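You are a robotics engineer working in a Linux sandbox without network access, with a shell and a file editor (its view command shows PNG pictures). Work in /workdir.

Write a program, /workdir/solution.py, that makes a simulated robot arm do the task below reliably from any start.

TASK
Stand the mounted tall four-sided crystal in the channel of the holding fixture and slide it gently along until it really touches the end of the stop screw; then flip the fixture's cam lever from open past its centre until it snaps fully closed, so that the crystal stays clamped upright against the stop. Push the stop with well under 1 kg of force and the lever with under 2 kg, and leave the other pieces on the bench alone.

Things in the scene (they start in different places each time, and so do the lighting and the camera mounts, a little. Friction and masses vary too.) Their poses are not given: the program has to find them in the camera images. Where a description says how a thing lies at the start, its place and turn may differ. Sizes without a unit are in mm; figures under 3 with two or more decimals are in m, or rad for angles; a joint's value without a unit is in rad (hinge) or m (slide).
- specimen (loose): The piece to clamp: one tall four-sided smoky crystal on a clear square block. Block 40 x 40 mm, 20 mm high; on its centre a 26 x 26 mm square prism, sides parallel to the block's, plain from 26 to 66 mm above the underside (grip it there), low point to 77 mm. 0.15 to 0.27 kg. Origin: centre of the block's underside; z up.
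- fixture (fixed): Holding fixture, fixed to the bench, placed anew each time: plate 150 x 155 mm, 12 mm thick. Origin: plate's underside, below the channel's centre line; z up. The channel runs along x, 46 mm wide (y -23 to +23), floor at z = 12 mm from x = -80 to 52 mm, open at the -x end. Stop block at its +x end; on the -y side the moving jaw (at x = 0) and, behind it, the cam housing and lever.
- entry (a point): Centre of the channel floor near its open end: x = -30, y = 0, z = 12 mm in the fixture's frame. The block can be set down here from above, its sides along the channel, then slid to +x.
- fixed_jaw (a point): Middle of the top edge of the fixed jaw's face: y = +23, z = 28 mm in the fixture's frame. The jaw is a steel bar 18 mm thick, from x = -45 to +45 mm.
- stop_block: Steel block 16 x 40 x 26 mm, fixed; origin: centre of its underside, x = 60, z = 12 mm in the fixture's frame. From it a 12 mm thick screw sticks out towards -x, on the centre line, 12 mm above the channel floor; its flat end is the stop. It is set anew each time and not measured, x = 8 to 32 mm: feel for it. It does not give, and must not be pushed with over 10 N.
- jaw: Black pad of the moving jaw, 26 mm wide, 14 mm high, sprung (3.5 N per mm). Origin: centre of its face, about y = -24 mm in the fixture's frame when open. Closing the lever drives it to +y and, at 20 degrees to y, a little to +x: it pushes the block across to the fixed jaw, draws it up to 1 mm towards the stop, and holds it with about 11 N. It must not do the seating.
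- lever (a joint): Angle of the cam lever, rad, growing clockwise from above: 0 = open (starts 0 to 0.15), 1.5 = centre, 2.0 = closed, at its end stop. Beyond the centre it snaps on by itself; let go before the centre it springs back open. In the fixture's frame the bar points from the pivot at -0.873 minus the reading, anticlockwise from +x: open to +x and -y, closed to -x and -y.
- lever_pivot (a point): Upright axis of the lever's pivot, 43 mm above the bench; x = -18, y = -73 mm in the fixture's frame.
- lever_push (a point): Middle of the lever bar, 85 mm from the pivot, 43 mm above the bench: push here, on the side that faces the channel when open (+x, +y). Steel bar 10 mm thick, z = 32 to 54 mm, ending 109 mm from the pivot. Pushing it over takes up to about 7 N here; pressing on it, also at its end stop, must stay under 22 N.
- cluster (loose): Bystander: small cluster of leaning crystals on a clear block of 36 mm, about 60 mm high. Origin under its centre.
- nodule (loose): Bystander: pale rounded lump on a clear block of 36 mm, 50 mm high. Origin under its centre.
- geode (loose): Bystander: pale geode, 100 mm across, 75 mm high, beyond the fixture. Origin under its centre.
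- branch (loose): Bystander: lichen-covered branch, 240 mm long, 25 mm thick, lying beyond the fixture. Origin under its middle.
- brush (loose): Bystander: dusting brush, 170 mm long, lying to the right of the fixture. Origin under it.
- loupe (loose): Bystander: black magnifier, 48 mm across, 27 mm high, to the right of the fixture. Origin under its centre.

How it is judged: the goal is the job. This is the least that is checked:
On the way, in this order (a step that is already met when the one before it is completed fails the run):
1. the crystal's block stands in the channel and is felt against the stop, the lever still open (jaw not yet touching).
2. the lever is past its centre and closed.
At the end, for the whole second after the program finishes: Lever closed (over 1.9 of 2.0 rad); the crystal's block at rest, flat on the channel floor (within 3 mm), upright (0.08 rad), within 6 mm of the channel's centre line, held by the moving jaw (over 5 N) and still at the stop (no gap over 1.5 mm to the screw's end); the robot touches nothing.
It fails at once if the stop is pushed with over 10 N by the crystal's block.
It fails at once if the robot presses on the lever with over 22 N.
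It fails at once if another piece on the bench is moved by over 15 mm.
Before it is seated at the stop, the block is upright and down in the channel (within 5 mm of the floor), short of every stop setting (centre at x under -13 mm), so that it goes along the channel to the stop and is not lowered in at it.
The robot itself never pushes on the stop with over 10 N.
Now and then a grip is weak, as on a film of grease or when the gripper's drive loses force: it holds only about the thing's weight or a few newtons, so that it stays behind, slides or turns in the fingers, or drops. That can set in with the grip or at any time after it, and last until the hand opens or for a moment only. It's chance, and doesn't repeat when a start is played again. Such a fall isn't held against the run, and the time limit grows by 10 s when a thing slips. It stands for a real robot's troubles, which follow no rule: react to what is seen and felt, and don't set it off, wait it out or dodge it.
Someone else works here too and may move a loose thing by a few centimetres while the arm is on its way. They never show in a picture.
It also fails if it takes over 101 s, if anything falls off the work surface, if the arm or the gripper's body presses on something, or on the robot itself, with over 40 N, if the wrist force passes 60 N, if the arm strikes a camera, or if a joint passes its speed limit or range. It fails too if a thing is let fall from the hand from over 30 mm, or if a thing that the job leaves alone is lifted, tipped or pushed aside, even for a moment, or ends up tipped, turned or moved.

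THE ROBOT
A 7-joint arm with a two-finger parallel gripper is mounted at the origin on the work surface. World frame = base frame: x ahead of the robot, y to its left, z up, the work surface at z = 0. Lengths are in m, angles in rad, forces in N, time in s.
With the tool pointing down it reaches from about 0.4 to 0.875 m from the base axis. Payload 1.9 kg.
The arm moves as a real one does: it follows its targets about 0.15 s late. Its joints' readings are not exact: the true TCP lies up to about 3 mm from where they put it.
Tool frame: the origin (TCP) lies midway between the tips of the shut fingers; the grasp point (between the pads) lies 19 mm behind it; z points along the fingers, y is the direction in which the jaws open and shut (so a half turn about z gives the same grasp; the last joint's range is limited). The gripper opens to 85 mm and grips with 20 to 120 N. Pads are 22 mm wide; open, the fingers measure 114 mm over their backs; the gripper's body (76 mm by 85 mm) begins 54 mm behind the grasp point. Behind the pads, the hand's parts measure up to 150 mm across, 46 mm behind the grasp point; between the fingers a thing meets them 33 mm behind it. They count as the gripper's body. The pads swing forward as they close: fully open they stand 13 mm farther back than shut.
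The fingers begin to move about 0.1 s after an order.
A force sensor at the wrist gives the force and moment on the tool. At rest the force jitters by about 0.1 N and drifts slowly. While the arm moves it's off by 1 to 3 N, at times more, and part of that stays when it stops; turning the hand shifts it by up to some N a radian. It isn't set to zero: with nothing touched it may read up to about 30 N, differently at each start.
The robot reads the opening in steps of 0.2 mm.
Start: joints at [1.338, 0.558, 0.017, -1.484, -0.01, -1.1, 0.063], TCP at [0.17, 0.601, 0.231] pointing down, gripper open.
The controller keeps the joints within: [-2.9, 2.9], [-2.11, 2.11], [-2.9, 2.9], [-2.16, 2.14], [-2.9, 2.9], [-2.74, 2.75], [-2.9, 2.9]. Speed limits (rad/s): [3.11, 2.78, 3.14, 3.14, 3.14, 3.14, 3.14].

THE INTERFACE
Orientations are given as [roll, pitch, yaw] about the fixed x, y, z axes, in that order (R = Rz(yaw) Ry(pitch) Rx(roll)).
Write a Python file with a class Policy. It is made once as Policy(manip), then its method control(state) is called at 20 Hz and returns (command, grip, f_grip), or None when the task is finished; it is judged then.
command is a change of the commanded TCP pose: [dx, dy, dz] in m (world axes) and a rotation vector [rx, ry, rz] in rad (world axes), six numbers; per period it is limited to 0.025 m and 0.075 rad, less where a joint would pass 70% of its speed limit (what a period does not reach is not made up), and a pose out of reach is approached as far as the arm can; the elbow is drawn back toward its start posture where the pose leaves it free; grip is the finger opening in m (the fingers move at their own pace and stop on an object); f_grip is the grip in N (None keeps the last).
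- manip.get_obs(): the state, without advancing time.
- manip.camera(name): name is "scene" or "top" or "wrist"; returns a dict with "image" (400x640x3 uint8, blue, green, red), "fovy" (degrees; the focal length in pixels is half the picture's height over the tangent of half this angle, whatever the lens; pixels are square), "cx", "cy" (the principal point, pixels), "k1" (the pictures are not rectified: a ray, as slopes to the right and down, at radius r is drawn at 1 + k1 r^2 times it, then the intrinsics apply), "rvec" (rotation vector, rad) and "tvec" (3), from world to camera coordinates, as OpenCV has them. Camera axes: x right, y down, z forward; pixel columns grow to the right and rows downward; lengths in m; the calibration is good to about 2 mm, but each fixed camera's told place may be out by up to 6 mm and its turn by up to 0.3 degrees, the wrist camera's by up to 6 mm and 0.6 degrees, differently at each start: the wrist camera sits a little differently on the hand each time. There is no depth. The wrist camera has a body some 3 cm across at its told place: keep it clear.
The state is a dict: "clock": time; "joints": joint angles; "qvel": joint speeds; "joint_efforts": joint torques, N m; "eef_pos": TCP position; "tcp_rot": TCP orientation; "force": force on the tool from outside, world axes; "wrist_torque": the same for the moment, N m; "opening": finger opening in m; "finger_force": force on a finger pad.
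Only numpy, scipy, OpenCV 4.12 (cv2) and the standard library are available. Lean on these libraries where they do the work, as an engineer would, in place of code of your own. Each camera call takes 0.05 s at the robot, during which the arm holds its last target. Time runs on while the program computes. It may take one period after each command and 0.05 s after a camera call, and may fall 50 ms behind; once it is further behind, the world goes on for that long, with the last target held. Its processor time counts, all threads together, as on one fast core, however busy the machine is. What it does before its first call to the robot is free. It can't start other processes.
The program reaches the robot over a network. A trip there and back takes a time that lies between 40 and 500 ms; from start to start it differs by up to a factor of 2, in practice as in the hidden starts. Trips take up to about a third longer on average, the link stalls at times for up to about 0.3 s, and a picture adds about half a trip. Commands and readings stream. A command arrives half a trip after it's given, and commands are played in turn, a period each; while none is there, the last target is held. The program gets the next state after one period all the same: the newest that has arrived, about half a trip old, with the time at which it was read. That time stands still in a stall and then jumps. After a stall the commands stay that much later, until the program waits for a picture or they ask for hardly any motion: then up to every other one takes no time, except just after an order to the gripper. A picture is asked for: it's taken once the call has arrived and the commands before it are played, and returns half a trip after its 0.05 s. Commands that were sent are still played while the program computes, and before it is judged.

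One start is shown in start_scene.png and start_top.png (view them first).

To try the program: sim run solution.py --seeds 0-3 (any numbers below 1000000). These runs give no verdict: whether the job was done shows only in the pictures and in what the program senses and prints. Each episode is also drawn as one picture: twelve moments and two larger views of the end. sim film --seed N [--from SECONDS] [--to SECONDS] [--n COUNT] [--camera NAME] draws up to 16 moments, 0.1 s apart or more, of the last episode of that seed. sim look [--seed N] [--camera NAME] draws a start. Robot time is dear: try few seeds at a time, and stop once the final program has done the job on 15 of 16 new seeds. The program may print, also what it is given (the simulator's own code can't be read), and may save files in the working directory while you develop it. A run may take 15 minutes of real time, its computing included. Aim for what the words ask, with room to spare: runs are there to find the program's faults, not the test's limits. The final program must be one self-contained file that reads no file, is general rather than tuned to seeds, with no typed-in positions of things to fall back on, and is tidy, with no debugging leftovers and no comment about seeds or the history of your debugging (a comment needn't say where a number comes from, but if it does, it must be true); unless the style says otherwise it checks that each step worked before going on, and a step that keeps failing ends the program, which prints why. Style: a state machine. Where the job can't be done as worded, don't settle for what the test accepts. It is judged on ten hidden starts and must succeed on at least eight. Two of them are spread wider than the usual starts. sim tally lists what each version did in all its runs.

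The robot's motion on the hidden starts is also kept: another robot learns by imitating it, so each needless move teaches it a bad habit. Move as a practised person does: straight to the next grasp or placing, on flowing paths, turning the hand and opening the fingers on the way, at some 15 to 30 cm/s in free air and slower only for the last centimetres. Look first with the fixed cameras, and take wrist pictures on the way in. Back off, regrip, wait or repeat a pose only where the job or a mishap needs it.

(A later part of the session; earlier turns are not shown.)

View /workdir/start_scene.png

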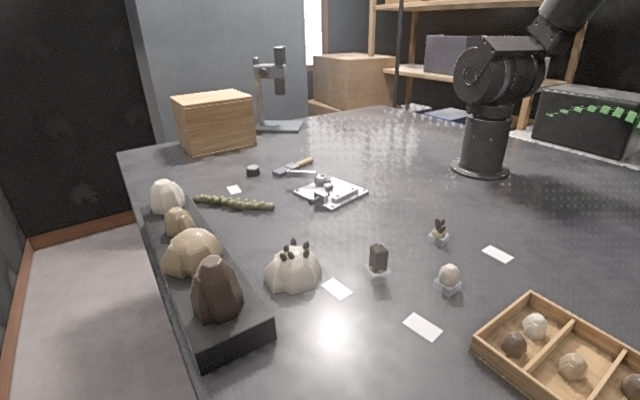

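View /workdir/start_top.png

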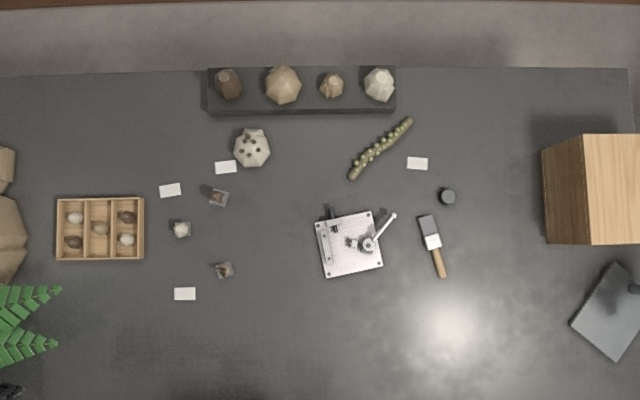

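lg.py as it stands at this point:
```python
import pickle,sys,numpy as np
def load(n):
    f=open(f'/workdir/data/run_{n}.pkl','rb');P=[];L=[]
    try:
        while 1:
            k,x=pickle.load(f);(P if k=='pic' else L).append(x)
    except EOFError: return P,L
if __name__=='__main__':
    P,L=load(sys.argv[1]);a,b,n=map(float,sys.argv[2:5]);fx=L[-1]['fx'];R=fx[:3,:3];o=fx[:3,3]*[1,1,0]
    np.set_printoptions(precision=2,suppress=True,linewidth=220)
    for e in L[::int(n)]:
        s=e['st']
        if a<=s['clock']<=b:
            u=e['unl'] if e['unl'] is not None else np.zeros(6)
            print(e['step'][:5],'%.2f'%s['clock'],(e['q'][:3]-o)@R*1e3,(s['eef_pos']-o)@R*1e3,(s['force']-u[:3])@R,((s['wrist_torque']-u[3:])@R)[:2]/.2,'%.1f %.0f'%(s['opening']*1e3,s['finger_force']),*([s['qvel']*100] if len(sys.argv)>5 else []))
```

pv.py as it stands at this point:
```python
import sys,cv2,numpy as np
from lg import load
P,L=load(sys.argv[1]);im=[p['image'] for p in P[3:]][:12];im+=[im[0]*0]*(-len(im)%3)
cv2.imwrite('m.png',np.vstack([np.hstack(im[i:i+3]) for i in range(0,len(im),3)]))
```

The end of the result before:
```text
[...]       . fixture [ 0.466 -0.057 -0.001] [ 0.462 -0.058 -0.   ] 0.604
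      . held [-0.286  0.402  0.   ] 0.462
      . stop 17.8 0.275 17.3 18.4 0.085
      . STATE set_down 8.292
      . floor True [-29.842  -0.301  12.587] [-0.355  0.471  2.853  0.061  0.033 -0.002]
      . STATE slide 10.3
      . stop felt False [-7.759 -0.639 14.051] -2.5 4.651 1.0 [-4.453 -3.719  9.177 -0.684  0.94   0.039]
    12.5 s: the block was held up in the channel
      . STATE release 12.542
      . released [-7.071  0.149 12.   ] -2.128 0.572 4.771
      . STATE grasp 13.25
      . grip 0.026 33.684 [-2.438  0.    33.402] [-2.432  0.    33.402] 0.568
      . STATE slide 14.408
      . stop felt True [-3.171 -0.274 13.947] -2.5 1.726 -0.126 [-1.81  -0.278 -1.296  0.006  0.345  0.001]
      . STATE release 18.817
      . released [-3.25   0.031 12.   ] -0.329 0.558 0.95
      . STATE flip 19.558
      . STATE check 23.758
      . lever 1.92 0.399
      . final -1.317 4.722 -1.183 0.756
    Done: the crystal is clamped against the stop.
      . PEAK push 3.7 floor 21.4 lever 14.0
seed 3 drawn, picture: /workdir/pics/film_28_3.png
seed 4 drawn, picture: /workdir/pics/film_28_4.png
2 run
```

```bash
cd /workdir; echo S4; python3 lg.py 461_-58 4.7 7 2;echo; python3 lg.py 461_-58 10.2 13.2 2; echo S1; python3 lg.py 472_52 5.6 7.6 2; echo; python3 lg.py 472_52 18.8 25.6 5; python3 pv.py 461_-58
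```

View /workdir/m.png

```text
S4
grasp 4.77 [ 39.14 301.92  40.8 ] [ 43.52 302.99  86.09] [ 0.45 -0.21  1.2 ] [0.13 0.15] 48.0 0
grasp 4.86 [ 39.14 301.92  37.57] [ 43.83 303.45  75.32] [0.93 2.1  2.  ] [ 0.24 -0.01] 48.0 0
grasp 4.97 [ 39.14 301.92  35.33] [ 41.78 302.4   62.3 ] [-1.12  1.42  0.06] [0.18 0.07] 48.0 0
grasp 5.08 [ 39.14 301.92  33.66] [ 40.42 302.26  49.72] [0.2  2.86 0.08] [0.25 0.09] 48.0 0
grasp 5.18 [ 39.14 301.92  33.04] [ 39.5  302.24  41.9 ] [ 0.05  1.06 -0.19] [0.14 0.06] 48.0 0
grasp 5.28 [ 39.14 301.92  33.  ] [ 38.98 302.66  37.9 ] [-0.19  1.02  0.64] [0.14 0.05] 48.0 0
grasp 5.38 [ 39.14 301.92  33.  ] [ 38.86 303.34  36.09] [-0.69  1.41  0.51] [0.23 0.11] 48.0 0
grasp 5.47 [ 39.14 301.92  33.  ] [ 39.04 303.14  34.61] [ 0.3   0.82 -0.01] [0.19 0.06] 48.0 0
carry 5.58 [ 39.14 301.92  33.14] [ 39.09 302.75  33.53] [0.17 1.48 0.65] [0.19 0.11] 48.0 0
carry 6.08 [ 39.14 301.92  35.4 ] [ 39.12 302.    32.3 ] [-10.47   0.72  43.38] [1.45 9.6 ] 25.5 40
carry 6.17 [ 39.14 301.92  42.75] [ 39.13 302.    32.29] [-10.78   1.02  43.6 ] [1.43 9.87] 25.5 40
carry 6.26 [ 39.14 301.92  55.19] [ 39.11 302.02  32.29] [-10.94   0.47  44.21] [ 1.19 10.15] 25.5 40
carry 6.32 [ 38.81 300.56  68.96] [ 39.16 302.03  32.32] [-11.56  -0.82  41.6 ] [-0.  10.7] 25.5 40
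carry 6.43 [ 36.92 292.73  79.1 ] [ 39.01 302.07  32.51] [ 0.36  0.99 -2.06] [ 0.39 -0.47] 25.5 34
carry 6.57 [ 32.7  275.26  83.65] [ 37.65 301.27  38.42] [ 0.13  1.61 -2.85] [0.19 0.19] 25.5 34
carry 6.65 [ 26.92 251.32  84.44] [ 36.27 300.57  48.35] [-0.08  0.73 -2.24] [0.14 0.05] 25.5 34
carry 6.75 [ 20.81 226.01  84.44] [ 35.49 300.02  63.14] [-1.44  1.6  -1.65] [0.3  0.19] 25.5 34
carry 6.86 [ 14.7  200.71  84.44] [ 38.29 296.66  77.78] [ 0.56  3.14 -0.91] [ 0.93 -0.45] 25.5 34
carry 6.97 [  8.59 175.41  84.44] [ 32.81 279.78  83.77] [ 1.2   1.78 -1.26] [0.53 0.37] 25.5 34

set_d 10.20 [-29.19  -0.5   43.46] [-29.05  -0.28  44.61] [-0.14  0.52 -0.03] [-0. -0.] 25.5 34
slide 10.34 [-29.19  -0.5   49.46] [-29.03  -0.33  44.46] [-0.46  0.56  8.2 ] [1.22 0.22] 25.5 35
slide 10.43 [-29.19  -0.5   49.46] [-29.04  -0.35  44.43] [-0.99  1.63 14.63] [2.39 0.3 ] 25.5 36
slide 10.54 [-29.19  -0.5   49.46] [-29.02  -0.37  44.41] [-2.77  2.78 21.45] [3.68 2.29] 25.5 37
slide 10.64 [-29.19  -0.5   49.46] [-29.05  -0.34  44.45] [-0.84  1.24  5.84] [1.8  0.56] 25.5 35
slide 10.73 [-29.17  -0.5   49.45] [-30.03  -0.05  45.09] [-0.26 -0.54 -0.56] [-0.04  0.06] 25.5 34
slide 10.84 [-28.83  -0.5   49.4 ] [-30.6    0.31  46.35] [-0.31 -0.39  0.37] [-0.25  0.11] 25.7 15
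slide 10.93 [-27.74  -0.51  49.24] [-30.46   0.47  47.34] [ 0.11  0.72 -0.19] [ 0.06 -0.06] 25.5 34
slide 11.03 [-25.9   -0.51  48.97] [-30.37   0.53  47.98] [-0.17  0.42 -0.02] [ 0.02 -0.03] 25.5 34
slide 11.13 [-23.74  -0.52  48.66] [-30.41   0.58  48.31] [-0.06  0.85  0.06] [ 0.19 -0.06] 25.5 34
slide 11.24 [-21.57  -0.53  48.34] [-30.85  -0.32  48.57] [-0.69  0.24 -0.15] [ 0.03 -0.  ] 25.5 34
slide 11.34 [-19.39  -0.54  48.02] [-31.17  -0.17  48.68] [-1.5   0.33 -0.38] [0.02 0.41] 25.5 34
slide 11.45 [-17.21  -0.55  47.7 ] [-27.21   0.25  49.78] [ 0.38  1.02 -0.48] [ 0.02 -0.03] 25.5 34
slide 11.53 [-15.03  -0.56  47.38] [-23.98   0.17  50.6 ] [-0.15  0.75 -0.6 ] [ 0.06 -0.03] 25.5 34
slide 11.65 [-12.86  -0.57  47.06] [-21.16  -0.22  49.96] [ 0.28  0.26 -0.49] [ 0.01 -0.01] 25.5 34
slide 11.74 [-10.69  -0.58  46.74] [-19.61  -0.41  48.94] [-0.07  0.62 -0.14] [ 0.07 -0.06] 25.5 34
slide 11.82 [-8.73 -0.58 46.45] [-18.29  -0.55  48.28] [-0.29  0.26 -0.04] [-0.03  0.03] 25.5 34
slide 11.93 [-7.26 -0.59 46.25] [-16.1   -0.68  47.84] [-0.42  0.07  0.4 ] [ 0.01 -0.04] 25.5 34
slide 12.03 [-6.29 -0.59 46.14] [-14.1   -0.8   47.56] [-0.17 -0.11 -0.12] [-0.01 -0.03] 25.5 34
slide 12.12 [-5.51 -0.59 46.06] [-12.11  -0.9   47.27] [ 0.03  0.2  -0.33] [ 0.06 -0.  ] 25.5 34
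slide 12.22 [-4.76 -0.59 45.98] [-9.9  -1.03 46.95] [-0.25  0.24 -0.58] [ 0.08 -0.01] 25.5 34
slide 12.34 [-4.12 -0.59 45.91] [-7.99 -1.11 46.67] [0.05 0.41 0.39] [0.02 0.01] 25.5 34
slide 12.44 [-3.74 -0.59 45.87] [-7.11 -1.07 46.53] [-2.47 -1.71  5.51] [-1.82  2.55] 25.5 35
relea 12.54 [-3.65 -0.59 45.86] [-6.62 -0.68 46.5 ] [-4.58 -3.66  9.42] [-3.33  4.93] 25.5 35
relea 12.63 [-3.65 -0.59 45.86] [-6.35 -0.57 46.52] [-6.87 -3.55 13.36] [-3.47  6.96] 25.5 36
relea 12.74 [-3.65 -0.59 45.86] [-6.25 -0.56 46.5 ] [-9.65 -4.18 18.31] [-3.99  9.45] 25.5 36
grasp 12.84 [-3.68 -0.58 45.85] [-6.22 -0.57 46.5 ] [-10.78  -5.06  18.83] [-4.32 10.8 ] 25.5 37
S1
grasp 5.70 [168.97 301.26  34.37] [173.7  299.57  68.29] [-0.4  -0.21 -0.61] [-0.11 -0.05] 48.0 0
grasp 5.81 [168.97 301.26  33.23] [174.4 300.4  56.7] [-0.24  0.16 -0.26] [-0.  -0.1] 48.0 0
grasp 5.92 [168.97 301.26  33.  ] [171.63 300.76  45.56] [-0.73  0.88 -0.72] [-0.03 -0.01] 48.0 0
grasp 6.00 [168.97 301.26  33.  ] [170.4  301.07  40.36] [-1.   -0.38  0.24] [ 0.   -0.04] 48.0 0
grasp 6.11 [168.97 301.26  33.  ] [169.92 301.52  37.45] [-0.01  0.89  0.14] [ 0.05 -0.02] 48.0 0
grasp 6.21 [168.97 301.26  33.  ] [169.83 301.72  35.86] [-0.18  0.63  0.52] [ 0.03 -0.04] 48.0 0
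carry 6.88 [168.97 301.26  33.78] [168.88 301.35  33.16] [1.84 1.34 0.91] [ 0.73 -1.84] 25.5 30
carry 6.99 [168.97 301.26  38.29] [168.83 301.26  32.89] [3.15 1.5  3.25] [ 0.9  -2.82] 25.5 31
carry 7.08 [168.97 301.26  48.36] [168.71 301.18  32.58] [2.68 0.93 2.16] [ 0.65 -2.55] 25.7 16
carry 7.17 [168.97 301.26  62.15] [168.67 301.15  32.48] [2.58 0.82 1.74] [ 0.68 -2.51] 25.7 16
carry 7.29 [168.97 301.26  76.73] [168.7  301.13  32.48] [2.71 0.64 1.55] [ 0.54 -2.38] 25.7 16
carry 7.35 [168.84 301.07  91.16] [168.67 301.14  32.48] [2.31 0.05 1.39] [ 0.09 -2.4 ] 25.7 16
carry 7.47 [166.76 298.06 103.5 ] [167.51 300.62  32.52] [ 1.34  0.66 -0.35] [ 0.34 -1.25] 25.7 16
carry 7.58 [160.   288.25 110.79] [164.35 299.4   37.3 ] [-0.5   0.17 -3.13] [ 0.01 -0.02] 25.5 37

slide 18.87 [-9.29 -0.5  45.48] [-9.09 -0.19 45.06] [-0.16 -0.54 -1.4 ] [-0.2   0.32] 25.5 32
slide 19.12 [-9.06 -0.5  45.48] [-7.85 -0.07 45.93] [-0.86 -0.54 -1.68] [-0.13  0.7 ] 25.5 31
slide 19.38 [-8.84 -0.5  45.48] [-7.07  0.01 46.08] [-0.47 -0.39 -1.38] [-0.04  0.7 ] 25.5 31
slide 19.63 [-8.66 -0.5  45.48] [-8.46 -0.1  45.71] [-0.32  0.4  -0.44] [0.84 0.11] 25.5 31
slide 19.86 [-8.48 -0.5  45.48] [-8.73 -0.12 45.6 ] [-1.26  1.17  2.38] [1.59 1.02] 25.5 31
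slide 20.12 [-8.48 -0.5  45.48] [-8.64 -0.15 45.56] [-1.78  1.81  2.48] [2.09 1.42] 25.5 31
slide 20.38 [-8.48 -0.5  45.48] [-8.39 -0.19 45.52] [-1.72  1.79  2.1 ] [2.48 1.33] 25.5 31
slide 20.58 [-8.4  -0.5  45.48] [-8.34 -0.26 45.51] [-1.62  1.26  0.98] [1.88 1.17] 25.5 31
slide 20.88 [-8.17 -0.5  45.48] [-8.2  -0.48 45.52] [-0.56  0.26 -0.41] [0.84 0.4 ] 25.5 31
slide 21.12 [-7.95 -0.5  45.48] [-8.23 -0.43 45.53] [-0.28 -0.25 -1.  ] [0.33 0.12] 25.5 31
slide 21.38 [-7.73 -0.5  45.48] [-8.18 -0.39 45.54] [-0.81 -0.69 -0.11] [-0.06  0.74] 25.5 31
slide 21.63 [-7.5  -0.5  45.48] [-7.96 -0.38 45.57] [-1.13 -0.8   1.24] [-0.21  1.22] 25.5 31
slide 21.84 [-7.28 -0.5  45.48] [-7.7  -0.36 45.58] [-1.62 -0.6   1.66] [-0.37  1.3 ] 25.5 31
slide 22.09 [-7.06 -0.5  45.48] [-7.45 -0.35 45.55] [-1.54 -0.79  1.8 ] [-0.59  1.34] 25.5 31
slide 22.38 [-6.83 -0.5  45.48] [-7.21 -0.34 45.54] [-1.62 -1.31  1.93] [-0.79  1.27] 25.5 31
slide 22.62 [-6.61 -0.5  45.48] [-7.   -0.32 45.53] [-1.4  -0.98  1.93] [-0.9   1.32] 25.5 31
slide 22.88 [-6.39 -0.5  45.48] [-6.76 -0.31 45.52] [-1.38 -0.95  1.74] [-1.01  1.29] 25.5 31
slide 23.05 [-6.17 -0.5  45.48] [-6.59 -0.31 45.53] [-1.45 -0.84  1.54] [-1.02  1.29] 25.5 31
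slide 23.38 [-5.94 -0.5  45.48] [-6.28 -0.32 45.54] [-1.25 -1.06  1.92] [-1.16  1.32] 25.5 31
slide 23.63 [-5.72 -0.5  45.48] [-6.07 -0.32 45.54] [-1.52 -1.22  1.54] [-1.16  1.28] 25.5 31
slide 23.87 [-5.5  -0.5  45.48] [-5.87 -0.3  45.54] [-1.4  -1.07  1.76] [-1.23  1.27] 25.5 31
slide 24.13 [-5.27 -0.5  45.48] [-5.65 -0.31 45.53] [-1.4  -1.25  1.82] [-1.22  1.33] 25.5 32
slide 24.37 [-5.05 -0.5  45.48] [-5.45 -0.29 45.53] [-1.33 -1.13  1.66] [-1.18  1.43] 25.5 32
slide 24.63 [-4.83 -0.5  45.48] [-5.25 -0.31 45.52] [-1.65 -1.09  1.6 ] [-1.26  1.62] 25.5 32
slide 24.88 [-4.78 -0.5  45.48] [-5.03 -0.29 45.51] [-1.86 -1.34  1.48] [-1.25  1.75] 25.5 32
relea 25.12 [-4.78 -0.5  45.48] [-4.83 -0.3  45.5 ] [-1.95 -1.33  1.25] [-1.26  1.86] 25.5 32
flip 25.38 [-4.78 -0.5  45.65] [-4.68 -0.3  45.52] [-2.09 -1.29  0.97] [-1.26  1.85] 25.5 32
```

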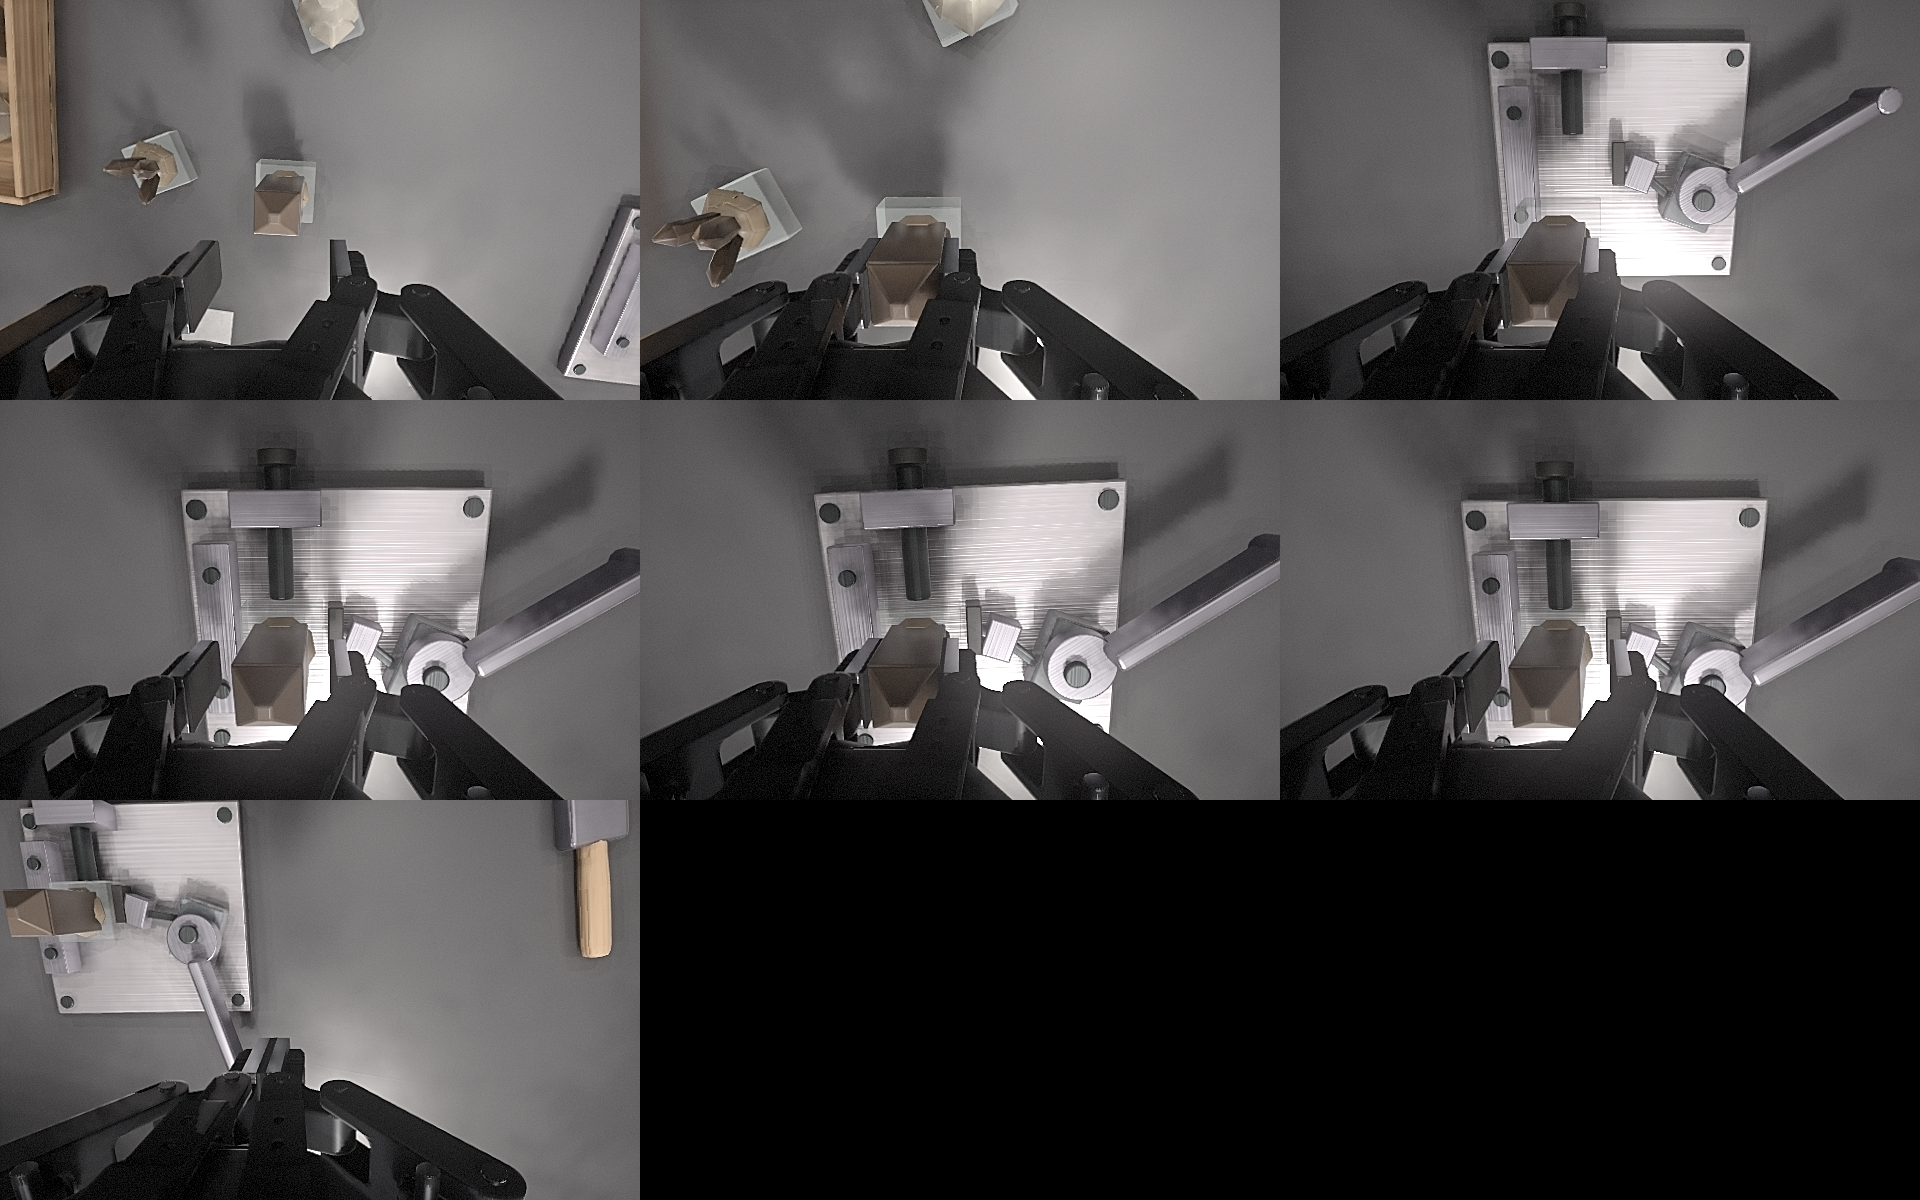

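```bash
cd /workdir; cat > ff.py <<'E'
import sys,glob,itertools,numpy as np
from lg import load
for n in sys.argv[1:]:
    P,L=load(n);print(n,[(k,len(g),g[0]['step'][:3],round(float(g[0]['st']['clock']),1)) for k,g in ((k,list(g)) for k,g in itertools.groupby(L,lambda e:int(e['st']['finger_force']/5)*5)) if g[0]['step']!='flip'])
    f0=L[0]['st']['force'];print('   ',{s:round(float(max(np.linalg.norm(e['st']['force']-f0) for e in L if e['step']==s))) for s in dict.fromkeys(e['step'] for e in L)})
E
python3 ff.py 472_52 461_-58 522_-8 538_-135; sim tally; python3 lg.py 472_52 6.1 8.2 1
```

```text
472_52 [(0, 78, 'app', 0.0), (30, 3, 'car', 6.9), (15, 11, 'car', 7.0), (35, 112, 'car', 7.6), (0, 15, 'gra', 14.5), (30, 192, 'sli', 15.8)]
    {'approach': 3, 'grasp': 13, 'carry': 5, 'set_down': 3, 'release': 11, 'slide': 4, 'flip': 10, 'check': 2, '': 1}
461_-58 [(0, 77, 'app', 0.0), (35, 6, 'car', 6.0), (40, 1, 'car', 6.3), (35, 2, 'car', 6.3), (30, 69, 'car', 6.4), (35, 5, 'sli', 10.4), (30, 3, 'sli', 10.6), (20, 1, 'sli', 10.8), (10, 1, 'sli', 10.8), (30, 32, 'sli', 10.9), (35, 8, 'sli', 12.5), (0, 16, 'gra', 13.3), (30, 94, 'sli', 14.5)]
    {'approach': 4, 'grasp': 22, 'carry': 45, 'set_down': 3, 'slide': 20, 'release': 21, 'flip': 11, 'check': 0, '': 1}
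522_-8 [(0, 79, 'app', 0.0), (35, 11, 'car', 6.9), (30, 78, 'car', 7.4), (35, 10, 'sli', 12.0), (30, 102, 'sli', 12.5)]
    {'approach': 4, 'grasp': 2, 'carry': 38, 'set_down': 4, 'slide': 20, 'release': 5, 'flip': 11, 'check': 1, '': 1}
538_-135 [(0, 92, 'app', 0.0), (50, 10, 'car', 6.9), (45, 73, 'car', 7.3), (50, 25, 'sli', 11.5), (45, 87, 'sli', 12.8)]
    {'approach': 4, 'grasp': 2, 'carry': 46, 'set_down': 3, 'slide': 22, 'release': 4, 'flip': 11, 'check': 1, '': 1}
version 1, probe0.py: 2 runs, on seeds 0-1; peak wrist force 0 N, highest fall 0 mm, largest shift of a thing to be left alone 0 mm
version 2, probe1.py: 1 runs, on seeds 0; peak wrist force 1 N, highest fall 0 mm, largest shift of a thing to be left alone 0 mm
version 3, probe0.py: 14 runs, on seeds 2-15; peak wrist force 0 N, highest fall 0 mm, largest shift of a thing to be left alone 0 mm
version 4, exp.py: 1 runs, on seeds 0; peak wrist force 17 N, highest fall 0 mm, largest shift of a thing to be left alone 0 mm
version 5, dev.py: 3 runs, on seeds 1-3; peak wrist force 61 N, highest fall 0 mm, largest shift of a thing to be left alone 0 mm
version 6, dev.py: 1 runs, on seeds 2; peak wrist force 60 N, highest fall 0 mm, largest shift of a thing to be left alone 0 mm
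version 7, dev.py: 2 runs, on seeds 1-2; peak wrist force 62 N, highest fall 0 mm, largest shift of a thing to be left alone 0 mm
version 8, dev.py: 1 runs, on seeds 1; peak wrist force 24 N, highest fall 0 mm, largest shift of a thing to be left alone 0 mm
version 9, dev.py: 3 runs, on seeds 1,3-4; peak wrist force 46 N, highest fall 0 mm, largest shift of a thing to be left alone 0 mm
The program as it stands hasn't run.
grasp 6.11 [168.97 301.26  33.  ] [169.92 301.52  37.45] [-0.01  0.89  0.14] [ 0.05 -0.02] 48.0 0
grasp 6.16 [168.97 301.26  33.  ] [169.93 301.66  36.68] [ 0.38  0.52 -0.03] [ 0.03 -0.05] 48.0 0
grasp 6.21 [168.97 301.26  33.  ] [169.83 301.72  35.86] [-0.18  0.63  0.52] [ 0.03 -0.04] 48.0 0
carry 6.26 [168.97 301.26  33.14] [169.7 301.7  35.1] [-0.1   0.82  0.36] [ 0.01 -0.04] 48.0 0
carry 6.88 [168.97 301.26  33.78] [168.88 301.35  33.16] [1.84 1.34 0.91] [ 0.73 -1.84] 25.5 30
carry 6.94 [168.97 301.26  35.38] [168.87 301.3   33.08] [2.05 1.45 3.38] [ 0.67 -1.7 ] 25.5 30
carry 6.99 [168.97 301.26  38.29] [168.83 301.26  32.89] [3.15 1.5  3.25] [ 0.9  -2.82] 25.5 31
carry 7.03 [168.97 301.26  42.67] [168.78 301.17  32.73] [2.93 1.11 1.94] [ 0.83 -2.51] 25.7 19
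carry 7.08 [168.97 301.26  48.36] [168.71 301.18  32.58] [2.68 0.93 2.16] [ 0.65 -2.55] 25.7 16
carry 7.12 [168.97 301.26  55.  ] [168.71 301.15  32.55] [2.34 1.1  1.96] [ 0.61 -2.54] 25.7 16
carry 7.17 [168.97 301.26  62.15] [168.67 301.15  32.48] [2.58 0.82 1.74] [ 0.68 -2.51] 25.7 16
carry 7.24 [168.97 301.26  69.44] [168.69 301.14  32.48] [2.74 0.93 1.55] [ 0.6  -2.61] 25.7 16
carry 7.29 [168.97 301.26  76.73] [168.7  301.13  32.48] [2.71 0.64 1.55] [ 0.54 -2.38] 25.7 16
carry 7.33 [168.97 301.26  84.02] [168.67 301.13  32.46] [2.3  0.74 1.59] [ 0.51 -2.16] 25.7 16
carry 7.35 [168.84 301.07  91.16] [168.67 301.14  32.48] [2.31 0.05 1.39] [ 0.09 -2.4 ] 25.7 16
carry 7.40 [168.24 300.2   97.81] [168.51 301.11  32.44] [1.82 1.3  1.35] [ 1.2  -1.86] 25.7 16
carry 7.47 [166.76 298.06 103.5 ] [167.51 300.62  32.52] [ 1.34  0.66 -0.35] [ 0.34 -1.25] 25.7 16
carry 7.53 [164.06 294.13 107.87] [165.65 299.87  33.86] [-0.25  0.09 -2.14] [ 0.1  -0.58] 25.7 15
carry 7.58 [160.   288.25 110.79] [164.35 299.4   37.3 ] [-0.5   0.17 -3.13] [ 0.01 -0.02] 25.5 37
carry 7.62 [154.73 280.59 112.39] [164.01 299.24  43.27] [-1.48 -0.03 -3.29] [-0.18  0.22] 25.5 37
carry 7.67 [148.57 271.64 113.03] [165.19 299.68  51.38] [ 0.13 -1.39 -2.43] [-0.03 -0.03] 25.5 37
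carry 7.72 [141.94 262.02 113.17] [166.67 300.28  60.46] [ 0.54 -0.13 -1.41] [ 0.06 -0.16] 25.5 37
carry 7.77 [135.19 252.21 113.17] [167.65 300.61  68.  ] [ 0.13 -0.83 -0.53] [ 0.06 -0.18] 25.5 37
carry 7.82 [128.43 242.4  113.17] [168.38 300.91  76.68] [-1.09  0.86  0.35] [ 0.02 -0.09] 25.5 37
carry 7.88 [121.68 232.6  113.17] [168.69 301.    87.11] [ 0.47  0.74 -1.91] [-0.04 -0.19] 25.5 37
carry 7.93 [114.92 222.79 113.17] [168.18 301.06  93.88] [ 0.01 -0.01 -0.63] [ 0.14 -0.02] 25.5 37
carry 7.97 [108.17 212.98 113.17] [167.74 300.62  98.61] [ 0.11  0.91 -0.73] [-0.    0.14] 25.5 37
carry 8.03 [101.41 203.17 113.17] [167.89 299.63 103.46] [-0.78  2.3  -1.56] [0.15 0.23] 25.5 37
carry 8.09 [ 94.66 193.36 113.17] [168.18 296.92 109.58] [ 1.49  2.04 -0.7 ] [ 0.62 -0.91] 25.5 37
carry 8.14 [ 87.9  183.55 113.17] [164.54 291.76 112.28] [ 0.62  1.07 -0.53] [ 0.25 -0.13] 25.5 37
carry 8.18 [ 81.14 173.74 113.17] [160.45 286.35 113.57] [ 0.33  0.99 -2.36] [ 0.23 -0.11] 25.5 37
```

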